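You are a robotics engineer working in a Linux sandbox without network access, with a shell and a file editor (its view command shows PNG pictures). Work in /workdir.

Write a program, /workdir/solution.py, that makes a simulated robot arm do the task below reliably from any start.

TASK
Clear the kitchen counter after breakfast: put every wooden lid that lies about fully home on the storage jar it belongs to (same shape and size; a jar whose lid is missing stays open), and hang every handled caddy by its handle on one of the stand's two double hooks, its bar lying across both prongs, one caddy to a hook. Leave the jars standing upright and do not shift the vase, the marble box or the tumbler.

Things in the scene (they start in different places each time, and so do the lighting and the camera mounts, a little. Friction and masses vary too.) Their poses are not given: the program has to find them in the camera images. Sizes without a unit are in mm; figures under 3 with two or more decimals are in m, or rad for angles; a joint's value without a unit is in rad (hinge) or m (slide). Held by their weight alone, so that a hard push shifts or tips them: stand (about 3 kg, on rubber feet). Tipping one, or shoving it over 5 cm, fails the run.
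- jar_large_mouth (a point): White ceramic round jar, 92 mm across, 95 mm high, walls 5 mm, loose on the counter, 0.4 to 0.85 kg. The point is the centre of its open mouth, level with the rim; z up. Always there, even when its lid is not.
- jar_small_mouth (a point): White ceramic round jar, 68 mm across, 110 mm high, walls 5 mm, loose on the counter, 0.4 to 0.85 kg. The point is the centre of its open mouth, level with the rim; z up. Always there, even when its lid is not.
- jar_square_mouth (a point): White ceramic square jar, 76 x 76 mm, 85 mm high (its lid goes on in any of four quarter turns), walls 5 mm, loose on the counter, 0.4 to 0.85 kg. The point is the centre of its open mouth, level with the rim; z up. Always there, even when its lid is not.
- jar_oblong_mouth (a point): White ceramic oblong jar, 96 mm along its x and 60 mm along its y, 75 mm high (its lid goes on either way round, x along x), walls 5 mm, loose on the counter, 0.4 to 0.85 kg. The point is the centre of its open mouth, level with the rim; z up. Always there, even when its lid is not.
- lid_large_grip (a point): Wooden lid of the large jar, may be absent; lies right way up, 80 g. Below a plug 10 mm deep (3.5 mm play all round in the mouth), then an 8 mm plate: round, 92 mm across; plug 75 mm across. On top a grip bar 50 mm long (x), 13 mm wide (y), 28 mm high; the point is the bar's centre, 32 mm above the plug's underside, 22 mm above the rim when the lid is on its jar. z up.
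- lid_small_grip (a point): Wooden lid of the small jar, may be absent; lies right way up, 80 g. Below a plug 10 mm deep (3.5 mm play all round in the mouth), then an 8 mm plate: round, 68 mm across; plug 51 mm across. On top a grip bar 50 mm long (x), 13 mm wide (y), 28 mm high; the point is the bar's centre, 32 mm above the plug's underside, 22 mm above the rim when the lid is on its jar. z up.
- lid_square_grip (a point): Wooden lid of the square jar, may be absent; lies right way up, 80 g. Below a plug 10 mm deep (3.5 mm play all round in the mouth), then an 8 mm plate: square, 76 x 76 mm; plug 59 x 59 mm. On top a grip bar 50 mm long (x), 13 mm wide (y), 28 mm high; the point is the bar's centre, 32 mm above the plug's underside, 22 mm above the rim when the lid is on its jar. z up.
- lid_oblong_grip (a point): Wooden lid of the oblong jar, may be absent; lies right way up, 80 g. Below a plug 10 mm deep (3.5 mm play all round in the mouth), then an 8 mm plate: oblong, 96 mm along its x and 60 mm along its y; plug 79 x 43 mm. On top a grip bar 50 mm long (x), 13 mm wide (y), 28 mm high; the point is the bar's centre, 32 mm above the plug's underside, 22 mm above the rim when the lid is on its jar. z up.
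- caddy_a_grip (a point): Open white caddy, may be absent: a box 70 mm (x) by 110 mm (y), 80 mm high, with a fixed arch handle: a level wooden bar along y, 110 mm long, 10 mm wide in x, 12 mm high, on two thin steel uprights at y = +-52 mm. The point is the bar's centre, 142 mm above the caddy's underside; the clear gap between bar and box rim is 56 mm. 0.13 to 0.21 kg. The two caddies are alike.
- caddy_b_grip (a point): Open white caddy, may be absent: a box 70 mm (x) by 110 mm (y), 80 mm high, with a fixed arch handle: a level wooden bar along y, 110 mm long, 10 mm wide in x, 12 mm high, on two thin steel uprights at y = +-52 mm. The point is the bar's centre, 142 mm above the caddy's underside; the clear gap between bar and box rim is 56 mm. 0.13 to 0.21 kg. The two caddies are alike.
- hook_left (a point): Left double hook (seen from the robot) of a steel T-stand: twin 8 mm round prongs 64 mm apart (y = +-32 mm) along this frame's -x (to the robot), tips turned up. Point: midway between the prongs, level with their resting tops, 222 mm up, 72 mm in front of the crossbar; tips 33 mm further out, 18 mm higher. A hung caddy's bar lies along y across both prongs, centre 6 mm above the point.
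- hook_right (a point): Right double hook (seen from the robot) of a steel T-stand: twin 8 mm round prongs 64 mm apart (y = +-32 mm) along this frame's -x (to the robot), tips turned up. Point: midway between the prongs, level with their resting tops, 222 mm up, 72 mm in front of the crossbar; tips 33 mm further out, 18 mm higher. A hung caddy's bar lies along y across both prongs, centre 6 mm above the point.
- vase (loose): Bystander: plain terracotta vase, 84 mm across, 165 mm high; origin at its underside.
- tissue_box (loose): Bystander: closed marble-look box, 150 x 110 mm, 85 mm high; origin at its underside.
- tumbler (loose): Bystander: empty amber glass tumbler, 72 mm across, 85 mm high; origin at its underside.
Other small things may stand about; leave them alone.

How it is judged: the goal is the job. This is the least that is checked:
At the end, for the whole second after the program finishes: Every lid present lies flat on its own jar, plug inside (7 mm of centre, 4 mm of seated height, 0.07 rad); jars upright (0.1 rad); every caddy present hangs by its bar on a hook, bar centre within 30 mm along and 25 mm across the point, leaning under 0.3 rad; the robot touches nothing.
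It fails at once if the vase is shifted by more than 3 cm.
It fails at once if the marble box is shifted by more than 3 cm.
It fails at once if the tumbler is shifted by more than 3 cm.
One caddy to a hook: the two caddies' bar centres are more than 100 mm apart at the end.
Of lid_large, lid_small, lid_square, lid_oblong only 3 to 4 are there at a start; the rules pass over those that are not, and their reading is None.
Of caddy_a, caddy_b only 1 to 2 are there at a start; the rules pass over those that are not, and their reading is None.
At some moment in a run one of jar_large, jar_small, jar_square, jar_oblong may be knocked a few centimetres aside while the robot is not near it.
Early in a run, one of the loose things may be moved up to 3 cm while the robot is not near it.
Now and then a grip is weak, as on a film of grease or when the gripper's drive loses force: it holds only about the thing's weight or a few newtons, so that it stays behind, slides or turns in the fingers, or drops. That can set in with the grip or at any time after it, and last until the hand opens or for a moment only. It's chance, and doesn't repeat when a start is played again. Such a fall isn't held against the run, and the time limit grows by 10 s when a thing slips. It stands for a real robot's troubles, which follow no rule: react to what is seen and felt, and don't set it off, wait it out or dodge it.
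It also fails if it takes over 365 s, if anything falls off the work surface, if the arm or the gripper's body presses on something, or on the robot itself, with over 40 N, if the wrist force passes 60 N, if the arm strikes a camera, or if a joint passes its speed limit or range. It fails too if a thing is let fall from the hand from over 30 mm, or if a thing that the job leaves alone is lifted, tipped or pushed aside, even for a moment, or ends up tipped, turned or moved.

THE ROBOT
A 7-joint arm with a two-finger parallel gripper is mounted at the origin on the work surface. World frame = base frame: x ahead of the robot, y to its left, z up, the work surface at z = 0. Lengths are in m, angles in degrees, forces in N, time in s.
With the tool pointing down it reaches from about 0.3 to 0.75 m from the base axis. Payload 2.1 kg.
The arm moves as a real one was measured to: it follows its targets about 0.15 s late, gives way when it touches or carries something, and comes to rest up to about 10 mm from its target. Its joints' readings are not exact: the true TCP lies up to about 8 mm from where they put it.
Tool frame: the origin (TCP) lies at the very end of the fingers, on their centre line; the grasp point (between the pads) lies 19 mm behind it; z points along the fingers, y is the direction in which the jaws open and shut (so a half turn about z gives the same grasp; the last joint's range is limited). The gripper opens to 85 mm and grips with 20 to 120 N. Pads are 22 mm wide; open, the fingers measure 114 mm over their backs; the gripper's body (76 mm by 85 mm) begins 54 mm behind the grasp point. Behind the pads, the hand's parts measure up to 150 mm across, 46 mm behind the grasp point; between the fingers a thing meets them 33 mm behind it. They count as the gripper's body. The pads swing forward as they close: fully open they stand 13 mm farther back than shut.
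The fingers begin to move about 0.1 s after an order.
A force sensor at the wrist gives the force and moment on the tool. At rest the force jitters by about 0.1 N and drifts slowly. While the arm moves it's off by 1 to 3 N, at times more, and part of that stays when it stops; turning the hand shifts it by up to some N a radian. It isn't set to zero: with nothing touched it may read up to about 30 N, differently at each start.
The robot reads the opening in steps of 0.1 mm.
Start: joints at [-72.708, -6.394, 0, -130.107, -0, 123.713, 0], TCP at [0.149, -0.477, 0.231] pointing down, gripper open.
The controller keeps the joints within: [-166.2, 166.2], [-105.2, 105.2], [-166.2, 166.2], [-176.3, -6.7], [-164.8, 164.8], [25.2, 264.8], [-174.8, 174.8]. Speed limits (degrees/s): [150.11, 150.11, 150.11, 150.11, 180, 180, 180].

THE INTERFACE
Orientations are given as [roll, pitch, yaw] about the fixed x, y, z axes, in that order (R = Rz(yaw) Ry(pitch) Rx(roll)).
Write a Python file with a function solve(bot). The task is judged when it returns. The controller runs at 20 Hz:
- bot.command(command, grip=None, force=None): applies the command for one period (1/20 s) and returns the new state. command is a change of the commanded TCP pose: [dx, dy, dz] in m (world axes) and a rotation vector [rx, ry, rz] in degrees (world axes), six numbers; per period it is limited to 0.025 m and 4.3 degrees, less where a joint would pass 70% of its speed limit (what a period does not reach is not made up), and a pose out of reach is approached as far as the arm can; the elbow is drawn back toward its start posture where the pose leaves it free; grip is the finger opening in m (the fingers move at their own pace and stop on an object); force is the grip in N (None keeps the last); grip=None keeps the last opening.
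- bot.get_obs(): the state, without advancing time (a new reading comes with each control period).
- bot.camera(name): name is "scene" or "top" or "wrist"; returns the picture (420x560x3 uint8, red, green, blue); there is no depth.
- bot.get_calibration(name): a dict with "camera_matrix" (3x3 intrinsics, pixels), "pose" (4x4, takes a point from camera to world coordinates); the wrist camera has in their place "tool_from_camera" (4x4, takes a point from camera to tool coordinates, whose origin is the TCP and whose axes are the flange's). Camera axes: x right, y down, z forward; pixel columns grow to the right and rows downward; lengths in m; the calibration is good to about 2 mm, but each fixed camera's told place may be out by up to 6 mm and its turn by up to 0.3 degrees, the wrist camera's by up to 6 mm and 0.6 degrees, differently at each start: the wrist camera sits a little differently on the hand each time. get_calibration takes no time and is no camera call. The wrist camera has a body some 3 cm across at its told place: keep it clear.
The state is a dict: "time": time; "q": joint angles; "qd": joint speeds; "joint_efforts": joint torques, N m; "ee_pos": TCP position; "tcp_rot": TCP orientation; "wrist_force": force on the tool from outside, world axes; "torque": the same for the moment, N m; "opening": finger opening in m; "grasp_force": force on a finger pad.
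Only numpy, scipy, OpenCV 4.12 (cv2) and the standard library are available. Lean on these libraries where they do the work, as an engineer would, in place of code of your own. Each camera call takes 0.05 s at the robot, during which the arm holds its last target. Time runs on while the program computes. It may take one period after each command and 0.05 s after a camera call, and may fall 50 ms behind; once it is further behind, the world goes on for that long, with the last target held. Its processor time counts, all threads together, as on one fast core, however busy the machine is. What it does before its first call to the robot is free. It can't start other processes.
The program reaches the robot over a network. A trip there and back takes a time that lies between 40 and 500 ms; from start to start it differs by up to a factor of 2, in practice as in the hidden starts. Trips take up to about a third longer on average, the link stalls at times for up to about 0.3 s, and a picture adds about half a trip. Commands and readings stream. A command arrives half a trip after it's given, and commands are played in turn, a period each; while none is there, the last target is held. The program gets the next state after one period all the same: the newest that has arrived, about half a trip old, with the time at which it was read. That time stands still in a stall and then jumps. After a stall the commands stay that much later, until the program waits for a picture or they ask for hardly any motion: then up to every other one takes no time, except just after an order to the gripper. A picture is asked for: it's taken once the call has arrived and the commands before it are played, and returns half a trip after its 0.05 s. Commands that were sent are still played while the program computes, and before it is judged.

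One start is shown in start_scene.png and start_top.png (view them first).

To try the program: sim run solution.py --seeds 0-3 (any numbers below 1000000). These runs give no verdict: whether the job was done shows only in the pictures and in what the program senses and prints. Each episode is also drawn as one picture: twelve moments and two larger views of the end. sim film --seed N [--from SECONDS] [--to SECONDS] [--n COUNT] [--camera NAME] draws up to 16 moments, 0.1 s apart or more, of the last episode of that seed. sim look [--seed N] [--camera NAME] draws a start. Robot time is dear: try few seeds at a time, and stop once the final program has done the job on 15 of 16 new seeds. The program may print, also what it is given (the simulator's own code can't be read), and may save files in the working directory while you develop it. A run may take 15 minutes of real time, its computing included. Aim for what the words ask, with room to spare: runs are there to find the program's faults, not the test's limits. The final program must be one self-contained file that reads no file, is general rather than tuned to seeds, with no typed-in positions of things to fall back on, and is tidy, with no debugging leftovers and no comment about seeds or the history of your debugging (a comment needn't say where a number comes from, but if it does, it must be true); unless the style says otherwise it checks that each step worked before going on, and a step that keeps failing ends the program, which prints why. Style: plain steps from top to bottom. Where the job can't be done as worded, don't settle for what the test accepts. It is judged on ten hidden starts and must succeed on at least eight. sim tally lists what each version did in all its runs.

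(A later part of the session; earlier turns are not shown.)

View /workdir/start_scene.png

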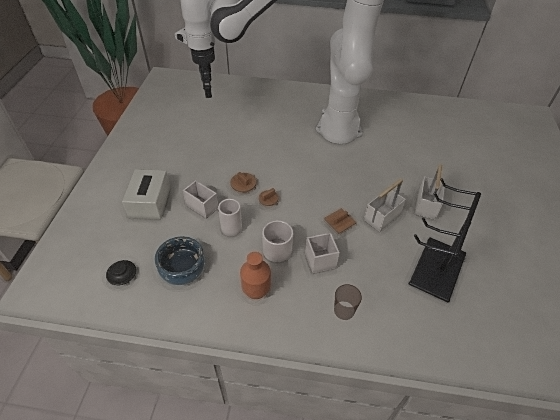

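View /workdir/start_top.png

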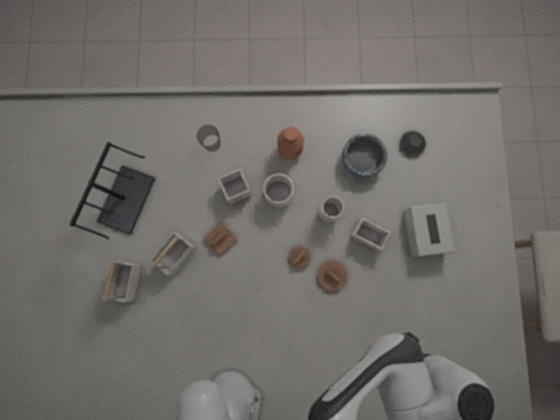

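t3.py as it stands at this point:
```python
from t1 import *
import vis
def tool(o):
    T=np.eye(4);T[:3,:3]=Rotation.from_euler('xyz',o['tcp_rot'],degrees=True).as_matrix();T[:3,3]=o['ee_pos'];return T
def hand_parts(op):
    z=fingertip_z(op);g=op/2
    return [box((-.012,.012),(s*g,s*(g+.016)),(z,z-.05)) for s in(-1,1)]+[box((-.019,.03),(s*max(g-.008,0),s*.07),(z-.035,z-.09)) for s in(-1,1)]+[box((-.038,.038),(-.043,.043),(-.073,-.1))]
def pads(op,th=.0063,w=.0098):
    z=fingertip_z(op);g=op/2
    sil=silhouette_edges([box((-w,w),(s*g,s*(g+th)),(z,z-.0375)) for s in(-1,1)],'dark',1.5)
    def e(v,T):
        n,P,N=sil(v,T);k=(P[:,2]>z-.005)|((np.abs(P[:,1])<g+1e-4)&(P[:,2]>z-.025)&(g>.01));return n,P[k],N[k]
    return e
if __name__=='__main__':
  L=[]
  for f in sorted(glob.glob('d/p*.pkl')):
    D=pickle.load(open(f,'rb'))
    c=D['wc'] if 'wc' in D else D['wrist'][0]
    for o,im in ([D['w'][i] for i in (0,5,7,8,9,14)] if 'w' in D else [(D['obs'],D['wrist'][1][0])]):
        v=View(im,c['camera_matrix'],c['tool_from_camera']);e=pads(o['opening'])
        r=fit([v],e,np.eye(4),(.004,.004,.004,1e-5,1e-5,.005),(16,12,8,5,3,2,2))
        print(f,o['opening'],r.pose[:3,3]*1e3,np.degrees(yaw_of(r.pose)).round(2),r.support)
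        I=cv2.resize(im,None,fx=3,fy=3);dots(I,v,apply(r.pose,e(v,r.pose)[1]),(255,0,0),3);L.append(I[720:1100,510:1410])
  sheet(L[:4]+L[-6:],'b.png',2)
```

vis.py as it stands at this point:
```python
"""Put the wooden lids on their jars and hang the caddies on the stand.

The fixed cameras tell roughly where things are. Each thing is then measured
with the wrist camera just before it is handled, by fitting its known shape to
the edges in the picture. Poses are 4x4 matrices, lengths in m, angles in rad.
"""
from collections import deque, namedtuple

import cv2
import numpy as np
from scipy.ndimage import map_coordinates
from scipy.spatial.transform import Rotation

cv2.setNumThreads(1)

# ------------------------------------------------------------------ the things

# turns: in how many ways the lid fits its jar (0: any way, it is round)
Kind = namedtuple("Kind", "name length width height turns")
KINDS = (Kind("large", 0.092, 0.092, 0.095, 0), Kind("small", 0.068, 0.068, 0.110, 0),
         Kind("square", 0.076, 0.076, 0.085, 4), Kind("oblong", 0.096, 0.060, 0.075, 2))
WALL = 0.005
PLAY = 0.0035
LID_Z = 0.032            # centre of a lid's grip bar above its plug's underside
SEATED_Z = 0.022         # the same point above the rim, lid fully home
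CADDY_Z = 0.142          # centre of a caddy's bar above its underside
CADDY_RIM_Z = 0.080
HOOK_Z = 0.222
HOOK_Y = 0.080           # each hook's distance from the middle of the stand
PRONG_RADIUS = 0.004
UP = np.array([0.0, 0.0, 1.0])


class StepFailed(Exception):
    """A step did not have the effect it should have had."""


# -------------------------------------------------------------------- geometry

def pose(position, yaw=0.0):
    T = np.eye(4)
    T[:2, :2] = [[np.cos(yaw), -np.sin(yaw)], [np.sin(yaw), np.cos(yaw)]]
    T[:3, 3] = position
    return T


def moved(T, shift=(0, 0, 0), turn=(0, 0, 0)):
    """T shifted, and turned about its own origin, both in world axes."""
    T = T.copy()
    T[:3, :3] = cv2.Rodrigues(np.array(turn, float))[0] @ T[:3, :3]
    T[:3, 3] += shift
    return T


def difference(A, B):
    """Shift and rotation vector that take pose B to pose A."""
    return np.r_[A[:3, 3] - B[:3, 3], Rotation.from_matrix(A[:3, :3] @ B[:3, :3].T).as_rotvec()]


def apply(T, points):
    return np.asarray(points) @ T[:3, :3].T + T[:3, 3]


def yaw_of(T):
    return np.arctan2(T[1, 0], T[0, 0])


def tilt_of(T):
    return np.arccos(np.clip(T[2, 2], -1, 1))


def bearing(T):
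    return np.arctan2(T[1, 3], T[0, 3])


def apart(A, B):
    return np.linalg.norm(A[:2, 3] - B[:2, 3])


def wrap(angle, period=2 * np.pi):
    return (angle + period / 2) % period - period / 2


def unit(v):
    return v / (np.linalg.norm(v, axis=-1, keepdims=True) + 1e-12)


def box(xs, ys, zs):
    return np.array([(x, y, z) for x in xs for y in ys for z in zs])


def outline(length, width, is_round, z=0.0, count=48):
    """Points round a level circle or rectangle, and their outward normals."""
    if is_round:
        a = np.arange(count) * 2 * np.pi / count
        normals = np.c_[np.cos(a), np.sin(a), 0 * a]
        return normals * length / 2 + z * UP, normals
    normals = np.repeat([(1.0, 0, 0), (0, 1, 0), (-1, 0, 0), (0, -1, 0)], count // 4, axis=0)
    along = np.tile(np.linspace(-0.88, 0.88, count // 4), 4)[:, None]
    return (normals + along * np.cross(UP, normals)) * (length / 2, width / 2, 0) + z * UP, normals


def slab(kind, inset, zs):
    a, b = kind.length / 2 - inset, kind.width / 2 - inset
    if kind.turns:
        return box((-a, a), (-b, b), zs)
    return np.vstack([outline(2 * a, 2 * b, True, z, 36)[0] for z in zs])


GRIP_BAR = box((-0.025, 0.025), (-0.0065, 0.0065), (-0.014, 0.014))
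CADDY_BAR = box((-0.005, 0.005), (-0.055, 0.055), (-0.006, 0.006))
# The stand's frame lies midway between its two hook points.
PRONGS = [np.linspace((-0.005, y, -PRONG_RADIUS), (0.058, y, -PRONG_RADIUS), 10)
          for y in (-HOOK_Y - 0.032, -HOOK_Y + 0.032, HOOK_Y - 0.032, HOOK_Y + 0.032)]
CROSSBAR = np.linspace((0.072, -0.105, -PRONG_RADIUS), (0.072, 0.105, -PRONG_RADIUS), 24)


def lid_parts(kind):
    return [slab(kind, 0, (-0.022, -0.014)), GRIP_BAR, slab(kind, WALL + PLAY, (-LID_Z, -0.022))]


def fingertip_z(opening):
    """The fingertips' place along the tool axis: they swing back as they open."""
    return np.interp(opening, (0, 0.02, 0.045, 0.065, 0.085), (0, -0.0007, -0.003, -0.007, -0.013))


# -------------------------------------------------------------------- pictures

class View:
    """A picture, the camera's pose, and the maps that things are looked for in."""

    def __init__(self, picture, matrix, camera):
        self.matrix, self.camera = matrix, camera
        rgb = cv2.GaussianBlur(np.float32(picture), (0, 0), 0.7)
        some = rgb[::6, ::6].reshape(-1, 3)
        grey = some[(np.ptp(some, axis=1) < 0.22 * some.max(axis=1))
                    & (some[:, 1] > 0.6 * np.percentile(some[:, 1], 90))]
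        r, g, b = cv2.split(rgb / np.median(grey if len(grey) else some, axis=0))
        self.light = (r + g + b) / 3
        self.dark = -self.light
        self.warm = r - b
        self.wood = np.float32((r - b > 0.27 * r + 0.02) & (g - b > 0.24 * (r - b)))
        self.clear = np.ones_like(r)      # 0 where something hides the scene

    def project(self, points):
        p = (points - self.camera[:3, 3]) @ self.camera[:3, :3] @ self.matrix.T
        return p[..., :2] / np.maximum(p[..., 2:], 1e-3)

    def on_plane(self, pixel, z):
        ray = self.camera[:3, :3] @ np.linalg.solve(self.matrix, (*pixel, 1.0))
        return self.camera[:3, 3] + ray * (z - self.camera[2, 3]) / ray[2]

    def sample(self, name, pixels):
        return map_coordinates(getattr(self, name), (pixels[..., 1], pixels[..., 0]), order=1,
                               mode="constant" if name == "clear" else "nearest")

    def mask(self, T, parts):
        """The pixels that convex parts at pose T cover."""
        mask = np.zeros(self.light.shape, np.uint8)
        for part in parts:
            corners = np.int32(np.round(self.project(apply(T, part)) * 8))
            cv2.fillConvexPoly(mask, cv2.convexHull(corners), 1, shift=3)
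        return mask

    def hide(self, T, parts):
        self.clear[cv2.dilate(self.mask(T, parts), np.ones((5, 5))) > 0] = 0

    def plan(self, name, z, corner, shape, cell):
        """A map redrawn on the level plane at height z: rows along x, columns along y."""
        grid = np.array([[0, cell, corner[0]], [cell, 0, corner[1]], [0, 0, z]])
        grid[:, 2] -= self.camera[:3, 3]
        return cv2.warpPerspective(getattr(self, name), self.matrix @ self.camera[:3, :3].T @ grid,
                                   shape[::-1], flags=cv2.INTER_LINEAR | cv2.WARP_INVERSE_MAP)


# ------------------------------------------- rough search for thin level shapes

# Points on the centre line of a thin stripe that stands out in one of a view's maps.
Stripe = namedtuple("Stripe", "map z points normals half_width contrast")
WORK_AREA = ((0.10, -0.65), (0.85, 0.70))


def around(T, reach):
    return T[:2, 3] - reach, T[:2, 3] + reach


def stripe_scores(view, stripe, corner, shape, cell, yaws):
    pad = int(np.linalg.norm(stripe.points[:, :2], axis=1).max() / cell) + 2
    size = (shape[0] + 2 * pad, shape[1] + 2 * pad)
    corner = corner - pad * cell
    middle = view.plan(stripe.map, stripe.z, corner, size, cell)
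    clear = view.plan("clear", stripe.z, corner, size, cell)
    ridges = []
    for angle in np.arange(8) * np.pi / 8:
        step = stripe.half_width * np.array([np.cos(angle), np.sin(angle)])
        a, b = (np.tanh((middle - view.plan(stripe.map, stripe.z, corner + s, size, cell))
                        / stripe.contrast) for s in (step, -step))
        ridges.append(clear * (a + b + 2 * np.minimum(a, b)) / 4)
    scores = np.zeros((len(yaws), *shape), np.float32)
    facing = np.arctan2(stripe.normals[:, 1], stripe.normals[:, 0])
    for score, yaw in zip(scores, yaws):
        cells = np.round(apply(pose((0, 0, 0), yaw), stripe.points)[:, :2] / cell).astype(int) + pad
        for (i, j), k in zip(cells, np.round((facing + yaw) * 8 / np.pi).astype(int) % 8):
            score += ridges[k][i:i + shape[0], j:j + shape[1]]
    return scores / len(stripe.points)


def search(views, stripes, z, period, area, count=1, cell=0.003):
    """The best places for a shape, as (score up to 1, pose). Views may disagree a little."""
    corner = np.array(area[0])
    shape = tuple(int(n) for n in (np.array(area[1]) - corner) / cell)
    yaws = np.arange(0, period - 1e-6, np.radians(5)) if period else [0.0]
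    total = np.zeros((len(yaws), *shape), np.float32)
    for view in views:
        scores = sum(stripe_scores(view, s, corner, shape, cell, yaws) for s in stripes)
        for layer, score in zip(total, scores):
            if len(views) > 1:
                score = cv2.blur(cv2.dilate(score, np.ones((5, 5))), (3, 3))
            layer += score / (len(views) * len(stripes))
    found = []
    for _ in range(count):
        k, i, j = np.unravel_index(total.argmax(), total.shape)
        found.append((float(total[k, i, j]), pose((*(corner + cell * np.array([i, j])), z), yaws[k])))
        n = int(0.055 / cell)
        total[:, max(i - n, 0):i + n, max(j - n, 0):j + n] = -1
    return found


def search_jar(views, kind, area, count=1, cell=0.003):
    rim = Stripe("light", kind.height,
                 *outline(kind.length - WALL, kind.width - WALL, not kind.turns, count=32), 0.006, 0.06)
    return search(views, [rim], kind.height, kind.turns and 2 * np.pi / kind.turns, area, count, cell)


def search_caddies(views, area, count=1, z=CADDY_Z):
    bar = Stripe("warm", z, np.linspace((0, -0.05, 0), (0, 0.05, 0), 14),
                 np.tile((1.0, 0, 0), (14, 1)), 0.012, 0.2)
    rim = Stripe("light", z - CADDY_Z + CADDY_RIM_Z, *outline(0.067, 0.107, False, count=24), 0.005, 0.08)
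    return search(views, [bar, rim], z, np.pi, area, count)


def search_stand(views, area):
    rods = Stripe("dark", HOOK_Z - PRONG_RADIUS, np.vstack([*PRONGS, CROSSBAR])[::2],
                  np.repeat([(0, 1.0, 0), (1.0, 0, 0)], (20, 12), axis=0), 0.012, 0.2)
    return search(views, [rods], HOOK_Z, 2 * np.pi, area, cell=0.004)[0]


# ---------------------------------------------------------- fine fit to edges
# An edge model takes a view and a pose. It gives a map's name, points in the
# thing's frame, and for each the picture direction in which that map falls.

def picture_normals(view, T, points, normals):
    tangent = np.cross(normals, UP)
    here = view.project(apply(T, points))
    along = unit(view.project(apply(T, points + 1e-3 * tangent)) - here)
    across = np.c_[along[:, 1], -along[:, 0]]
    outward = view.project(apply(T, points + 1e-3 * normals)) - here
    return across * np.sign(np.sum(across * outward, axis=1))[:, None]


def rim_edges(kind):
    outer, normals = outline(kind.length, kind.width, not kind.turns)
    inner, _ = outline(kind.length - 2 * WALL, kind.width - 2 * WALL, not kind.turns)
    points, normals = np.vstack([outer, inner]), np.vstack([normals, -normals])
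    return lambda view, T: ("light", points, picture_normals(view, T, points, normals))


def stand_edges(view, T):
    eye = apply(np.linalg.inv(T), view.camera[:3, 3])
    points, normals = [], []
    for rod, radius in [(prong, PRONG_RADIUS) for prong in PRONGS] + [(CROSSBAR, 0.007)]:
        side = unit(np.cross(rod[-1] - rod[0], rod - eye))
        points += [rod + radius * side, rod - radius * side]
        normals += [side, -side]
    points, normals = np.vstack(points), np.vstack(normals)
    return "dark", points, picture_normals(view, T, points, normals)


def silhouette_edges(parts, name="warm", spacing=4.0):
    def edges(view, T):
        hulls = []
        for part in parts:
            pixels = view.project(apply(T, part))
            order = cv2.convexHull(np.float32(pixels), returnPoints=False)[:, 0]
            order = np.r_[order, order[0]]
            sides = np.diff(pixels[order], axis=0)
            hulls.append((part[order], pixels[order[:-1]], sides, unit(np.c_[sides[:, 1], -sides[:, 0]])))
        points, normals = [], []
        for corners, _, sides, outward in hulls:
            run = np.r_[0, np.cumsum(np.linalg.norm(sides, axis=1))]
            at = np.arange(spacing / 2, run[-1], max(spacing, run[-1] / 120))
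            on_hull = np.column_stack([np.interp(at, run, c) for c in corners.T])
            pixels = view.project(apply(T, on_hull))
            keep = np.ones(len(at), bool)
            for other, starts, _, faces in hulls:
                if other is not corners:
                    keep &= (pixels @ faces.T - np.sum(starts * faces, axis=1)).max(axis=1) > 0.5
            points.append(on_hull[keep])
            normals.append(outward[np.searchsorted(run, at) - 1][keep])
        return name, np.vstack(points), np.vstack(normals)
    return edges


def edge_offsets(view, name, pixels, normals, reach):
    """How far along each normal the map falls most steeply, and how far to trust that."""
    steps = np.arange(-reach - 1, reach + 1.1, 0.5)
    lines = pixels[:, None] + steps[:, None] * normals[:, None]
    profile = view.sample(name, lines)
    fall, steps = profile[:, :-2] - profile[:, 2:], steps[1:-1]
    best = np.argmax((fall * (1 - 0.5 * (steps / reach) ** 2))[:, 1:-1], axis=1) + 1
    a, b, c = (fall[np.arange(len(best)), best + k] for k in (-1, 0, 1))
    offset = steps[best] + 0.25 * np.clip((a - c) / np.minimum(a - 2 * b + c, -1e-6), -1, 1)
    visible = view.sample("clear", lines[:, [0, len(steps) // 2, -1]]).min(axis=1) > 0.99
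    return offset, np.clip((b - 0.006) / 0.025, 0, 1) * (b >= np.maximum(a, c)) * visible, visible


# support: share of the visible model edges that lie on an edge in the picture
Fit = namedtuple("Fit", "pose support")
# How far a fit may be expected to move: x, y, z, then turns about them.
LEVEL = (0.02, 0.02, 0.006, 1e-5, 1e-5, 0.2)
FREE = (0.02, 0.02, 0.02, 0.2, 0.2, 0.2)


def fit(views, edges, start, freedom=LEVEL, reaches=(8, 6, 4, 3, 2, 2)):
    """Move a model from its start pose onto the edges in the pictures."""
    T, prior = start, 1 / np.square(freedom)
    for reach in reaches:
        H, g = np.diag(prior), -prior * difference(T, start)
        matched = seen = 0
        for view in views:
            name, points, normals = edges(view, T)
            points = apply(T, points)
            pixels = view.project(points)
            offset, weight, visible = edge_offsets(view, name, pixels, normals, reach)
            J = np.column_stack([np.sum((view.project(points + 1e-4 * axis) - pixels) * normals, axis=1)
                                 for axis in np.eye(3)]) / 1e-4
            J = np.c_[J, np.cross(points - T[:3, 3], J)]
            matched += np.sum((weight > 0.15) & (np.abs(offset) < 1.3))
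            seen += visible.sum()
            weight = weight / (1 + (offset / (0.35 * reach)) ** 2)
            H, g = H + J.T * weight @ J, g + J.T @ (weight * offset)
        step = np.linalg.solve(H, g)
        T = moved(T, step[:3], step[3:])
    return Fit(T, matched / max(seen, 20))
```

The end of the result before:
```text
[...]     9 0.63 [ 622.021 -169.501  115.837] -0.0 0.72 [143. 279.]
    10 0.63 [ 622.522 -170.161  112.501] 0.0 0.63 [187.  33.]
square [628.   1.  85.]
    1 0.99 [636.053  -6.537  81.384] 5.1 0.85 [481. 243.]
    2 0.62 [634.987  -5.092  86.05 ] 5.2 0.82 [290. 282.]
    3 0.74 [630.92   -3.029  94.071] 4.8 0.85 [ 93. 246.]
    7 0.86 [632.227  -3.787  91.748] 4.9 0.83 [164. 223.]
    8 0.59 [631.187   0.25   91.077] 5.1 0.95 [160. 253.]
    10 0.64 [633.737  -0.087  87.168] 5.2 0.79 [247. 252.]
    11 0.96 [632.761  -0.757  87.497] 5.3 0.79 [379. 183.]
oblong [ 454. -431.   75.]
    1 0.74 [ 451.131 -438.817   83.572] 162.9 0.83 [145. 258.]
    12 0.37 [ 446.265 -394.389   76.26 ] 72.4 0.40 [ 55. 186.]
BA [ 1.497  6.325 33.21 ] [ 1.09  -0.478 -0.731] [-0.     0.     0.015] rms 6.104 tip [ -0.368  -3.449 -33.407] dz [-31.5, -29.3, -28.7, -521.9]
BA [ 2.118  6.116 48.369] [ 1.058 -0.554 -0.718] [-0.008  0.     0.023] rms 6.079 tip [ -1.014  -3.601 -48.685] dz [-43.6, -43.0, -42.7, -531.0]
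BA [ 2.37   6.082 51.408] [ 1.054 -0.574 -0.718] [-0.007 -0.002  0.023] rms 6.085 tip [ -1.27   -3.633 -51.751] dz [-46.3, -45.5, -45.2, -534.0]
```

```bash
cd /workdir; python3 - <<'E'
s=open('vis.py').read()
def rep(a,b):
    global s
    assert a in s,a
    s=s.replace(a,b)
rep("""        self.wood = np.float32((r - b > 0.27 * r + 0.02) & (g - b > 0.24 * (r - b)))
""","""        coloured = np.float32(r - b > 0.14 * r + 0.03)
        # Terracotta is as warm as wood, but redder.
        self.wood = coloured * (cv2.blur(coloured * (g - b - 0.29 * (r - b)), (15, 15)) > 0)
""")
rep("HOOK_Y = 0.080","HOOK_Y = 0.085")
a=s.index("# ------------------------------------------- rough search");b=s.index("# ---------------------------------------------------------- fine fit")
s=s[:a]+'''# ---------------------------------------------- rough search for level outlines

# An outline at height z in one of a view's maps: a thin line that stands out from
# both its sides or, if filled, the border of a patch.
Trace = namedtuple("Trace", "map z points normals half_width contrast filled", defaults=[False])
WORK_AREA = ((0.10, -0.65), (0.85, 0.70))


def around(T, reach):
    return T[:2, 3] - reach, T[:2, 3] + reach


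def trace_scores(view, trace, corner, shape, cell, yaws):
    pad = int(np.linalg.norm(trace.points[:, :2], axis=1).max() / cell) + 2
    size = (shape[0] + 2 * pad, shape[1] + 2 * pad)
    corner = corner - pad * cell
    middle = view.plan(trace.map, trace.z, corner, size, cell)
    clear = view.plan("clear", trace.z, corner, size, cell)
    answers = [None] * 16
    for k in range(8):
        step = trace.half_width * np.array([np.cos(k * np.pi / 8), np.sin(k * np.pi / 8)])
        a, b = (np.tanh((middle - view.plan(trace.map, trace.z, corner + s, size, cell)) / trace.contrast)
                for s in (step, -step))
        answers[k] = clear * (np.tanh(2 * (a - b)) if trace.filled else (a + b + np.minimum(a, b)) / 3)
        answers[k + 8] = -answers[k] if trace.filled else answers[k]
    scores = np.zeros((len(yaws), *shape), np.float32)
    facing = np.arctan2(trace.normals[:, 1], trace.normals[:, 0])
    for score, yaw in zip(scores, yaws):
        cells = np.round(apply(pose((0, 0, 0), yaw), trace.points)[:, :2] / cell).astype(int) + pad
        for (i, j), k in zip(cells, np.round((facing + yaw) * 8 / np.pi).astype(int) % 16):
            score += answers[k][i:i + shape[0], j:j + shape[1]]
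    return scores / len(trace.points)


# score: up to 1, how well the picture bears the pose out
Match = namedtuple("Match", "pose score")


def search(views, traces, z, period, area, count=1, cell=0.003):
    """The best matches of a shape. Several views may disagree by a few millimetres."""
    corner = np.array(area[0])
    shape = tuple(int(n) for n in (np.array(area[1]) - corner) / cell)
    yaws = np.arange(0, period - 1e-6, np.radians(5)) if period else [0.0]
    total = np.zeros((len(yaws), *shape), np.float32)
    for view in views:
        scores = sum(trace_scores(view, trace, corner, shape, cell, yaws) for trace in traces)
        for layer, score in zip(total, scores):
            if len(views) > 1:
                score = cv2.blur(cv2.dilate(score, np.ones((5, 5))), (3, 3))
            layer += score / (len(views) * len(traces))
    found = []
    for _ in range(count):
        k, i, j = np.unravel_index(total.argmax(), total.shape)
        found.append(Match(pose((*(corner + cell * np.array([i, j])), z), yaws[k]), float(total[k, i, j])))
        n = int(0.065 / cell)
        total[:, max(i - n, 0):i + n, max(j - n, 0):j + n] = -1
    return found


def period_of(kind):
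    return 2 * np.pi / kind.turns if kind.turns else 0


def search_jar(views, kind, area, count=1, cell=0.003):
    rim = Trace("light", kind.height,
                *outline(kind.length - WALL, kind.width - WALL, not kind.turns, count=32), 0.006, 0.05)
    return search(views, [rim], kind.height, period_of(kind), area, count, cell)


def search_lid(views, kind, area, z=LID_Z):
    plate = Trace("wood", z - 0.016, *outline(kind.length, kind.width, not kind.turns, count=32),
                  0.005, 0.5, True)
    return search(views, [plate], z, period_of(kind), area)[0]


def search_caddies(views, area, count=1, z=CADDY_Z):
    bar = Trace("warm", z, np.linspace((0, -0.05, 0), (0, 0.05, 0), 14),
                np.tile((1.0, 0, 0), (14, 1)), 0.013, 0.12)
    return search(views, [bar], z, np.pi, area, count)


def search_stand(views, area):
    rods = Trace("dark", HOOK_Z - PRONG_RADIUS, np.vstack([*PRONGS, CROSSBAR])[::2],
                 np.repeat([(0, 1.0, 0), (1.0, 0, 0)], (20, 12), axis=0), 0.012, 0.15)
    return search(views, [rods], HOOK_Z, 2 * np.pi, area, cell=0.004)[0]


'''+s[b:]
rep('''def rim_edges(kind):
    outer, normals = outline(kind.length, kind.width, not kind.turns)
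    inner, _ = outline(kind.length - 2 * WALL, kind.width - 2 * WALL, not kind.turns)
''','''def rim_edges(length, width, is_round, wall=WALL, z=0.0):
    outer, normals = outline(length, width, is_round, z, 64)
    inner, _ = outline(length - 2 * wall, width - 2 * wall, is_round, z, 64)
''')
rep('''# support: share of the visible model edges that lie on an edge in the picture
Fit = namedtuple("Fit", "pose support")
''','')
rep('def fit(views, edges,','def fit(views, models,')
rep('''"""Move a model from its start pose onto the edges in the pictures."""''','''"""Move edge models onto the pictures' edges. The score is the share of them that is borne out."""''')
rep('''        for view in views:
            name, points''','''        for view, edges in product(views, models):
            name, points''')
rep("return Fit(T,","return Match(T,")
rep("namedtuple\n\nimport","namedtuple\nfrom itertools import product\n\nimport")
s+='''

def fit_jar(view, kind, start, freedom=LEVEL):
    return fit([view], [rim_edges(kind.length, kind.width, not kind.turns)], start, freedom, (5, 4, 3, 2, 2))


def fit_lid(views, kind, start, freedom=LEVEL):
    return fit(views, [silhouette_edges(lid_parts(kind))], start, freedom, (14, 10, 7, 5, 3, 2, 2))


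def fit_caddy(views, start, freedom=LEVEL):
    bar = silhouette_edges([CADDY_BAR], spacing=2.0)
    rim = rim_edges(0.070, 0.110, False, 0.003, CADDY_RIM_Z - CADDY_Z)
    return fit(views, [bar, rim], fit(views, [bar], start, freedom, (14, 10, 6, 4)).pose, freedom, (6, 4, 3, 2, 2))


def grip_bar_scores(view, lid, turns):
    """For each turn of the lid about its axis, how clearly the grip bar's edges show."""
    scores = []
    for turn in turns:
        T = lid @ pose((0, 0, 0), turn)
        eye = apply(np.linalg.inv(T), view.camera[:3, 3])
        x, y, z = GRIP_BAR[-1] * (np.sign(eye[0]), np.sign(eye[1]), 1)
        ends = np.array([[(x, y, z), (-x, y, z)], [(x, -y, z), (-x, -y, z)], [(x, y, -z), (-x, y, -z)],
                         [(x, y, z), (x, -y, z)], [(-x, y, z), (-x, -y, z)], [(x, y, -z), (x, -y, -z)],
                         [(x, y, z), (x, y, -z)], [(-x, y, z), (-x, y, -z)], [(x, -y, z), (x, -y, -z)]])
        ends = view.project(apply(T, ends))
        along = ends[:, 1] - ends[:, 0]
        lines = np.linspace(ends[:, 0], ends[:, 1], 14)[1:-1]
        across = np.arange(-2, 2.1)[:, None, None, None] * unit(along[:, ::-1] * (1, -1))
        profile = np.log(view.sample("light", lines + across) + 0.05)
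        steps = np.tanh((profile[2:] - profile[:-2]) / 0.12) * view.sample("clear", lines)
        scores.append(np.average(np.abs(steps.mean(axis=1)).max(axis=0), weights=np.linalg.norm(along, axis=1)))
    return np.array(scores)


def align_with_grip_bar(kind, sightings):
    """The last of the sightings (view, pose), turned so that its x runs along the grip bar."""
    lid = sightings[-1][1]
    turns = np.arange(0, np.pi - 1e-6, period_of(kind) or np.radians(3))
    scores = sum(grip_bar_scores(view, moved(lid, seen[:3, 3] - lid[:3, 3]), turns) for view, seen in sightings)
    return lid @ pose((0, 0, 0), turns[scores.argmax()])
'''
open('vis.py','w').write(s)
E
cat > t5.py <<'E'
from t3 import *
Ds=[pickle.load(open(f,'rb')) for f in sorted(glob.glob('d/p*.pkl'))]
g=lambda m:f3(m.score,m.pose)
for D in Ds:
    V=fixed(D)
    print('L',*[g(search_lid(V[:1],k,WORK_AREA)) for k in KINDS],'C',*['%.2f'%m.score for m in search_caddies(V,WORK_AREA,3)],'S %.2f'%search_stand(V,WORK_AREA).score,'J',*['%.2f/%.2f'%tuple(m.score for m in search_jar(V,k,WORK_AREA,2)) for k in KINDS])
L=[]
for D in Ds[14:]:
    c=D['wc'];K=c['camera_matrix'];X0=c['tool_from_camera'];V=fixed(D)
    o,im=D['w'][5];X=np.linalg.inv(fit([View(im,K,X0)],[pads(o['opening'])],np.eye(4),(.004,.004,.004,1e-5,1e-5,.005),(16,12,8,5,3,2,2)).pose)@X0
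    W=[]
    for o,im in D['w'][1:]:
        v=View(im,K,tool(o)@X);v.hide(tool(o),hand_parts(o['opening']));v.im=im;W.append(v)
    for k in KINDS:
        T0=search_lid(V[:1],k,WORK_AREA).pose;print(k.name)
        for v in W:
            if v.sample('clear',v.project(apply(T0,lid_parts(k)[0]))).mean()<.9: continue
            t=time.time();ms=[search_lid([v],q,around(T0,.05)) for q in KINDS];r=fit_lid([v],k,ms[KINDS.index(k)].pose);T=align_with_grip_bar(k,[(v,r.pose)]);r=fit_lid([v],k,T)
            sc=grip_bar_scores(v,r.pose,np.radians(np.arange(0,180,3)))
            print('  ',np.array([m.score for m in ms]),r.pose[:3,3]*1e3,'%.0f %.2f'%(np.degrees(yaw_of(r.pose))%180,r.score),'bar %.2f %.2f'%(sc[0],sc[7:-7].max()),'%.2f'%(time.time()-t))
    S=search_stand(V,WORK_AREA).pose;v=W[5];S=fit([v],[stand_edges],S,reaches=(14,10,7,5,3,2));print(S)
    I=cv2.resize(v.im,None,fx=2,fy=2);dots(I,v,apply(S.pose,stand_edges(v,S.pose)[1]),(255,0,0),2);L.append(I[:440,100:940])
    C=search_caddies(V,WORK_AREA)[0].pose
    for v in W[1:5]:
        r=fit_caddy([v],search_caddies([v],around(C,.05))[0].pose);print(r.pose[:3,3]*1e3,g(r))
        if v is W[3]:
            I=cv2.resize(v.im,None,fx=2,fy=2)
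            for e in (silhouette_edges([CADDY_BAR]),rim_edges(.07,.11,0,.003,-.062)):dots(I,v,apply(r.pose,e(v,r.pose)[1]),(255,0,0),2)
            L.append(I[100:540,0:840])
sheet(L,'a.png',2)
E
python3 t5.py
```

View /workdir/a.png

```text
L 0.97(r0.47 a-28 y0) 0.98(r0.46 a-10 y0) 0.97(r0.47 a-41 y5) 0.97(r0.47 a3 y70) C 0.87 0.85 0.48 S 0.79 J 0.86/0.21 0.72/0.19 0.71/0.41 0.82/0.31
L 0.98(r0.47 a-42 y0) 0.98(r0.47 a-27 y0) 0.98(r0.46 a-10 y45) 0.56(r0.46 a-42 y50) C 0.87 0.44 0.37 S 0.77 J 0.82/0.26 0.55/0.18 0.65/0.34 0.63/0.36
L 0.98(r0.46 a-25 y0) 0.98(r0.46 a-41 y0) 0.97(r0.46 a-10 y15) 0.94(r0.46 a5 y85) C 0.83 0.83 0.42 S 0.75 J 0.77/0.20 0.69/0.18 0.80/0.38 0.77/0.36
L 0.98(r0.46 a-10 y0) 0.98(r0.47 a3 y0) 0.94(r0.48 a-43 y5) 0.97(r0.48 a-27 y155) C 0.84 0.83 0.38 S 0.84 J 0.84/0.21 0.83/0.19 0.74/0.32 0.83/0.34
L 0.98(r0.48 a5 y0) 0.98(r0.48 a-24 y0) 0.96(r0.48 a-11 y30) 0.59(r0.49 a5 y105) C 0.86 0.85 0.36 S 0.76 J 0.83/0.24 0.82/0.22 0.86/0.35 0.75/0.40
L 0.98(r0.48 a-12 y0) 0.69(r0.49 a-45 y0) 0.96(r0.46 a5 y30) 0.97(r0.47 a-43 y110) C 0.84 0.44 0.39 S 0.81 J 0.69/0.22 0.67/0.19 0.68/0.32 0.65/0.35
L 0.97(r0.48 a5 y0) 0.98(r0.47 a-9 y0) 0.97(r0.47 a-25 y80) 0.96(r0.47 a-42 y75) C 0.80 0.35 0.34 S 0.81 J 0.86/0.19 0.63/0.21 0.82/0.41 0.82/0.37
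L 0.98(r0.48 a6 y0) 0.99(r0.48 a-41 y0) 0.97(r0.47 a-26 y15) 0.97(r0.45 a-10 y95) C 0.78 0.39 0.30 S 0.77 J 0.80/0.16 0.77/0.32 0.87/0.42 0.82/0.40
L 0.98(r0.47 a-28 y0) 0.70(r0.48 a1 y0) 0.98(r0.47 a-12 y75) 0.96(r0.47 a3 y115) C 0.79 0.32 0.31 S 0.80 J 0.90/0.16 0.77/0.21 0.84/0.33 0.81/0.43
L 0.98(r0.48 a-25 y0) 0.98(r0.46 a-11 y0) 0.93(r0.48 a-41 y45) 0.57(r0.48 a-26 y95) C 0.86 0.85 0.43 S 0.82 J 0.85/0.20 0.87/0.21 0.89/0.35 0.85/0.37
L 0.98(r0.45 a-42 y0) 0.71(r0.48 a-9 y0) 0.96(r0.46 a-26 y65) 0.97(r0.47 a-11 y35) C 0.88 0.40 0.38 S 0.81 J 0.88/0.20 0.73/0.17 0.81/0.36 0.76/0.39
L 0.99(r0.46 a-27 y0) 0.71(r0.46 a-42 y0) 0.98(r0.46 a-10 y65) 0.98(r0.48 a-42 y140) C 0.84 0.40 0.37 S 0.86 J 0.65/0.17 0.29/0.15 0.80/0.35 0.50/0.39
L 0.99(r0.47 a5 y0) 0.98(r0.46 a-42 y0) 0.97(r0.47 a-11 y75) 0.98(r0.46 a-24 y100) C 0.89 0.36 0.32 S 0.80 J 0.74/0.20 0.70/0.18 0.78/0.35 0.63/0.37
L 0.98(r0.48 a-9 y0) 0.98(r0.47 a-42 y0) 0.97(r0.48 a4 y50) 0.97(r0.48 a-26 y80) C 0.88 0.87 0.40 S 0.61 J 0.64/0.22 0.59/0.22 0.72/0.33 0.69/0.41
L 0.99(r0.47 a-27 y0) 0.98(r0.47 a5 y0) 0.98(r0.46 a-10 y80) 0.95(r0.46 a-42 y30) C 0.78 0.32 0.29 S 0.85 J 0.29/0.20 0.30/0.14 0.55/0.37 0.64/0.29
L 0.98(r0.48 a-42 y0) 0.98(r0.47 a-28 y0) 0.98(r0.47 a3 y75) 0.94(r0.47 a-11 y155) C 0.89 0.87 0.44 S 0.87 J 0.85/0.21 0.66/0.16 0.76/0.32 0.65/0.37
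large
   [0.971 0.422 0.616 0.534] [ 427.785 -228.18    28.797] 157 0.87 bar 0.86 0.35 0.08
   [0.971 0.427 0.567 0.542] [ 427.818 -228.893   29.225] 159 0.80 bar 0.77 0.44 0.08
   [0.97  0.421 0.573 0.52 ] [ 427.655 -223.772   31.347] 159 0.66 bar 0.82 0.25 0.08
   [0.966 0.421 0.566 0.556] [ 428.851 -225.269   32.092] 156 0.67 bar 0.69 0.37 0.08
   [0.966 0.421 0.544 0.557] [ 428.89  -225.318   31.661] 158 0.61 bar 0.74 0.37 0.08
   [0.965 0.42  0.561 0.561] [ 428.798 -225.401   31.834] 156 0.59 bar 0.67 0.37 0.08
small
   [0.332 0.968 0.36  0.493] [479.012  37.088  18.97 ] 176 0.59 bar 0.68 0.32 0.08
   [0.329 0.968 0.355 0.493] [477.74   34.738  27.073] 180 0.66 bar 0.65 0.19 0.07
   [0.328 0.97  0.354 0.507] [477.987  34.323  28.035] 0 0.58 bar 0.61 0.40 0.08
   [0.387 0.901 0.441 0.503] [480.263  30.567  24.79 ] 179 0.77 bar 0.65 0.43 0.08
   [0.327 0.972 0.35  0.472] [476.719  35.048  29.465] 179 0.69 bar 0.70 0.29 0.09
   [0.309 0.966 0.358 0.486] [475.217  38.302  30.667] 177 0.70 bar 0.67 0.23 0.09
   [0.327 0.966 0.33  0.461] [475.591  39.22   25.616] 176 0.55 bar 0.61 0.22 0.09
   [0.363 0.917 0.375 0.504] [472.966  42.788  23.315] 178 0.42 bar 0.58 0.31 0.09
   [0.328 0.969 0.358 0.451] [474.522  37.445  28.753] 5 0.79 bar 0.60 0.31 0.08
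   [0.374 0.931 0.383 0.505] [479.575  40.376  23.636] 175 0.59 bar 0.55 0.23 0.08
   [0.361 0.929 0.379 0.485] [479.582  40.54   23.634] 174 0.64 bar 0.54 0.23 0.08
   [0.36  0.926 0.387 0.499] [479.356  40.422  24.067] 175 0.55 bar 0.53 0.24 0.09
square
   [0.638 0.466 0.973 0.483] [467.881 -86.523  24.441] 80 0.69 bar 0.68 0.33 0.07
   [0.732 0.474 0.973 0.483] [467.017 -85.901  32.077] 80 0.71 bar 0.68 0.26 0.07
   [0.823 0.454 0.964 0.484] [467.975 -88.711  26.662] 79 0.53 bar 0.63 0.38 0.07
   [0.738 0.45  0.965 0.485] [465.94  -86.863  28.832] 79 0.50 bar 0.77 0.44 0.06
   [0.629 0.447 0.97  0.482] [466.23  -82.107  32.285] 80 0.74 bar 0.78 0.28 0.06
   [0.63  0.449 0.969 0.48 ] [463.098 -81.618  25.628] 80 0.56 bar 0.61 0.42 0.06
   [0.671 0.445 0.968 0.485] [464.155 -84.547  28.755] 80 0.64 bar 0.77 0.34 0.07
   [0.629 0.435 0.968 0.478] [466.714 -82.017  25.755] 80 0.54 bar 0.79 0.27 0.07
   [0.718 0.457 0.963 0.484] [467.903 -84.35   30.129] 80 0.60 bar 0.60 0.24 0.07
oblong
   [0.436 0.667 0.47  0.968] [ 343.604 -320.467   31.796] 29 0.54 bar 0.64 0.32 0.06
   [0.443 0.641 0.48  0.974] [ 342.091 -326.214   23.059] 28 0.75 bar 0.73 0.33 0.06
Match(pose=array([[ 0.532, -0.846, -0.   ,  0.567],
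       [ 0.846,  0.532,  0.   ,  0.297],
       [ 0.   , -0.   ,  1.   ,  0.214],
       [ 0.   ,  0.   ,  0.   ,  1.   ]]), score=np.float64(0.671875))
[444.734 175.902 138.193] 0.44(r0.48 a22 y50)
[444.047 176.723 142.273] 0.43(r0.48 a22 y50)
[442.811 176.771 145.546] 0.53(r0.48 a22 y50)
[393.989 218.269 142.05 ] 0.24(r0.45 a29 y50)
large
   [0.968 0.431 0.611 0.532] [ 354.959 -329.657   28.916] 169 0.72 bar 0.85 0.41 0.05
   [0.967 0.419 0.567 0.577] [ 354.18  -330.845   29.297] 169 0.64 bar 0.77 0.32 0.05
   [0.935 0.42  0.561 0.591] [ 350.217 -321.82    30.797] 171 0.47 bar 0.72 0.22 0.07
small
   [0.301 0.969 0.35  0.475] [ 418.802 -224.153   27.157] 28 0.69 bar 0.59 0.29 0.08
   [0.329 0.965 0.352 0.489] [ 417.977 -225.939   27.083] 28 0.74 bar 0.64 0.37 0.09
   [0.302 0.963 0.334 0.477] [ 418.389 -219.267   29.978] 29 0.68 bar 0.64 0.20 0.08
   [0.331 0.961 0.378 0.481] [ 420.072 -222.115   29.604] 28 0.63 bar 0.58 0.34 0.07
   [0.331 0.961 0.375 0.479] [ 420.35  -222.35    28.934] 23 0.52 bar 0.45 0.38 0.08
   [0.331 0.961 0.352 0.51 ] [ 419.959 -222.221   29.34 ] 33 0.60 bar 0.59 0.35 0.07
square
   [0.533 0.523 0.963 0.513] [474.744  21.377  21.495] 73 0.57 bar 0.80 0.45 0.06
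   [0.651 0.474 0.972 0.482] [473.229  20.257  28.905] 74 0.67 bar 0.75 0.36 0.06
   [0.669 0.472 0.968 0.486] [473.758  19.839  27.332] 73 0.72 bar 0.65 0.40 0.07
   [0.676 0.471 0.966 0.486] [475.967  15.857  23.461] 73 0.73 bar 0.74 0.48 0.04
   [0.626 0.448 0.967 0.482] [472.09   21.567  31.467] 73 0.75 bar 0.81 0.29 0.04
   [0.562 0.451 0.97  0.479] [471.121  25.082  30.342] 73 0.66 bar 0.62 0.24 0.06
   [0.593 0.453 0.965 0.479] [472.461  25.031  28.135] 73 0.57 bar 0.63 0.21 0.06
   [0.539 0.45  0.971 0.467] [469.221  29.95   21.386] 74 0.74 bar 0.60 0.27 0.05
   [0.572 0.43  0.967 0.479] [470.649  24.436  28.636] 73 0.55 bar 0.58 0.20 0.04
   [0.524 0.551 0.9   0.548] [475.369  25.897  25.106] 74 0.57 bar 0.83 0.40 0.04
   [0.528 0.54  0.895 0.54 ] [475.577  26.042  25.079] 74 0.65 bar 0.78 0.37 0.04
   [0.527 0.545 0.91  0.565] [475.543  26.07   24.964] 74 0.64 bar 0.75 0.40 0.03
oblong
   [0.487 0.684 0.491 0.935] [466.14  -92.255  27.429] 154 0.65 bar 0.80 0.52 0.03
   [0.432 0.661 0.476 0.973] [465.455 -91.073  31.615] 154 0.77 bar 0.92 0.38 0.03
   [0.428 0.647 0.476 0.967] [466.415 -93.686  27.26 ] 154 0.79 bar 0.81 0.34 0.05
   [0.457 0.659 0.483 0.97 ] [464.647 -91.865  28.736] 154 0.64 bar 0.86 0.36 0.04
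   [0.449 0.66  0.478 0.97 ] [465.107 -86.655  31.052] 154 0.70 bar 0.75 0.24 0.04
   [0.44  0.669 0.479 0.969] [462.981 -85.069  26.423] 154 0.54 bar 0.86 0.35 0.04
   [0.48  0.631 0.483 0.971] [462.573 -88.891  28.2  ] 154 0.59 bar 0.77 0.26 0.03
   [0.452 0.631 0.478 0.965] [466.553 -86.965  27.028] 154 0.54 bar 0.79 0.42 0.04
   [0.4   0.656 0.479 0.969] [467.114 -88.929  30.407] 154 0.73 bar 0.77 0.32 0.04
Match(pose=array([[ 0.566, -0.825, -0.   ,  0.564],
       [ 0.825,  0.566,  0.   ,  0.31 ],
       [ 0.   , -0.   ,  1.   ,  0.218],
       [ 0.   ,  0.   ,  0.   ,  1.   ]]), score=np.float64(0.6060606060606061))
[428.867 183.247 137.582] 0.34(r0.47 a23 y38)
[426.863 183.594 145.941] 0.49(r0.46 a23 y38)
[424.686 184.661 147.513] 0.55(r0.46 a24 y38)
[384.036 231.792 145.938] 0.20(r0.45 a31 y43)
```

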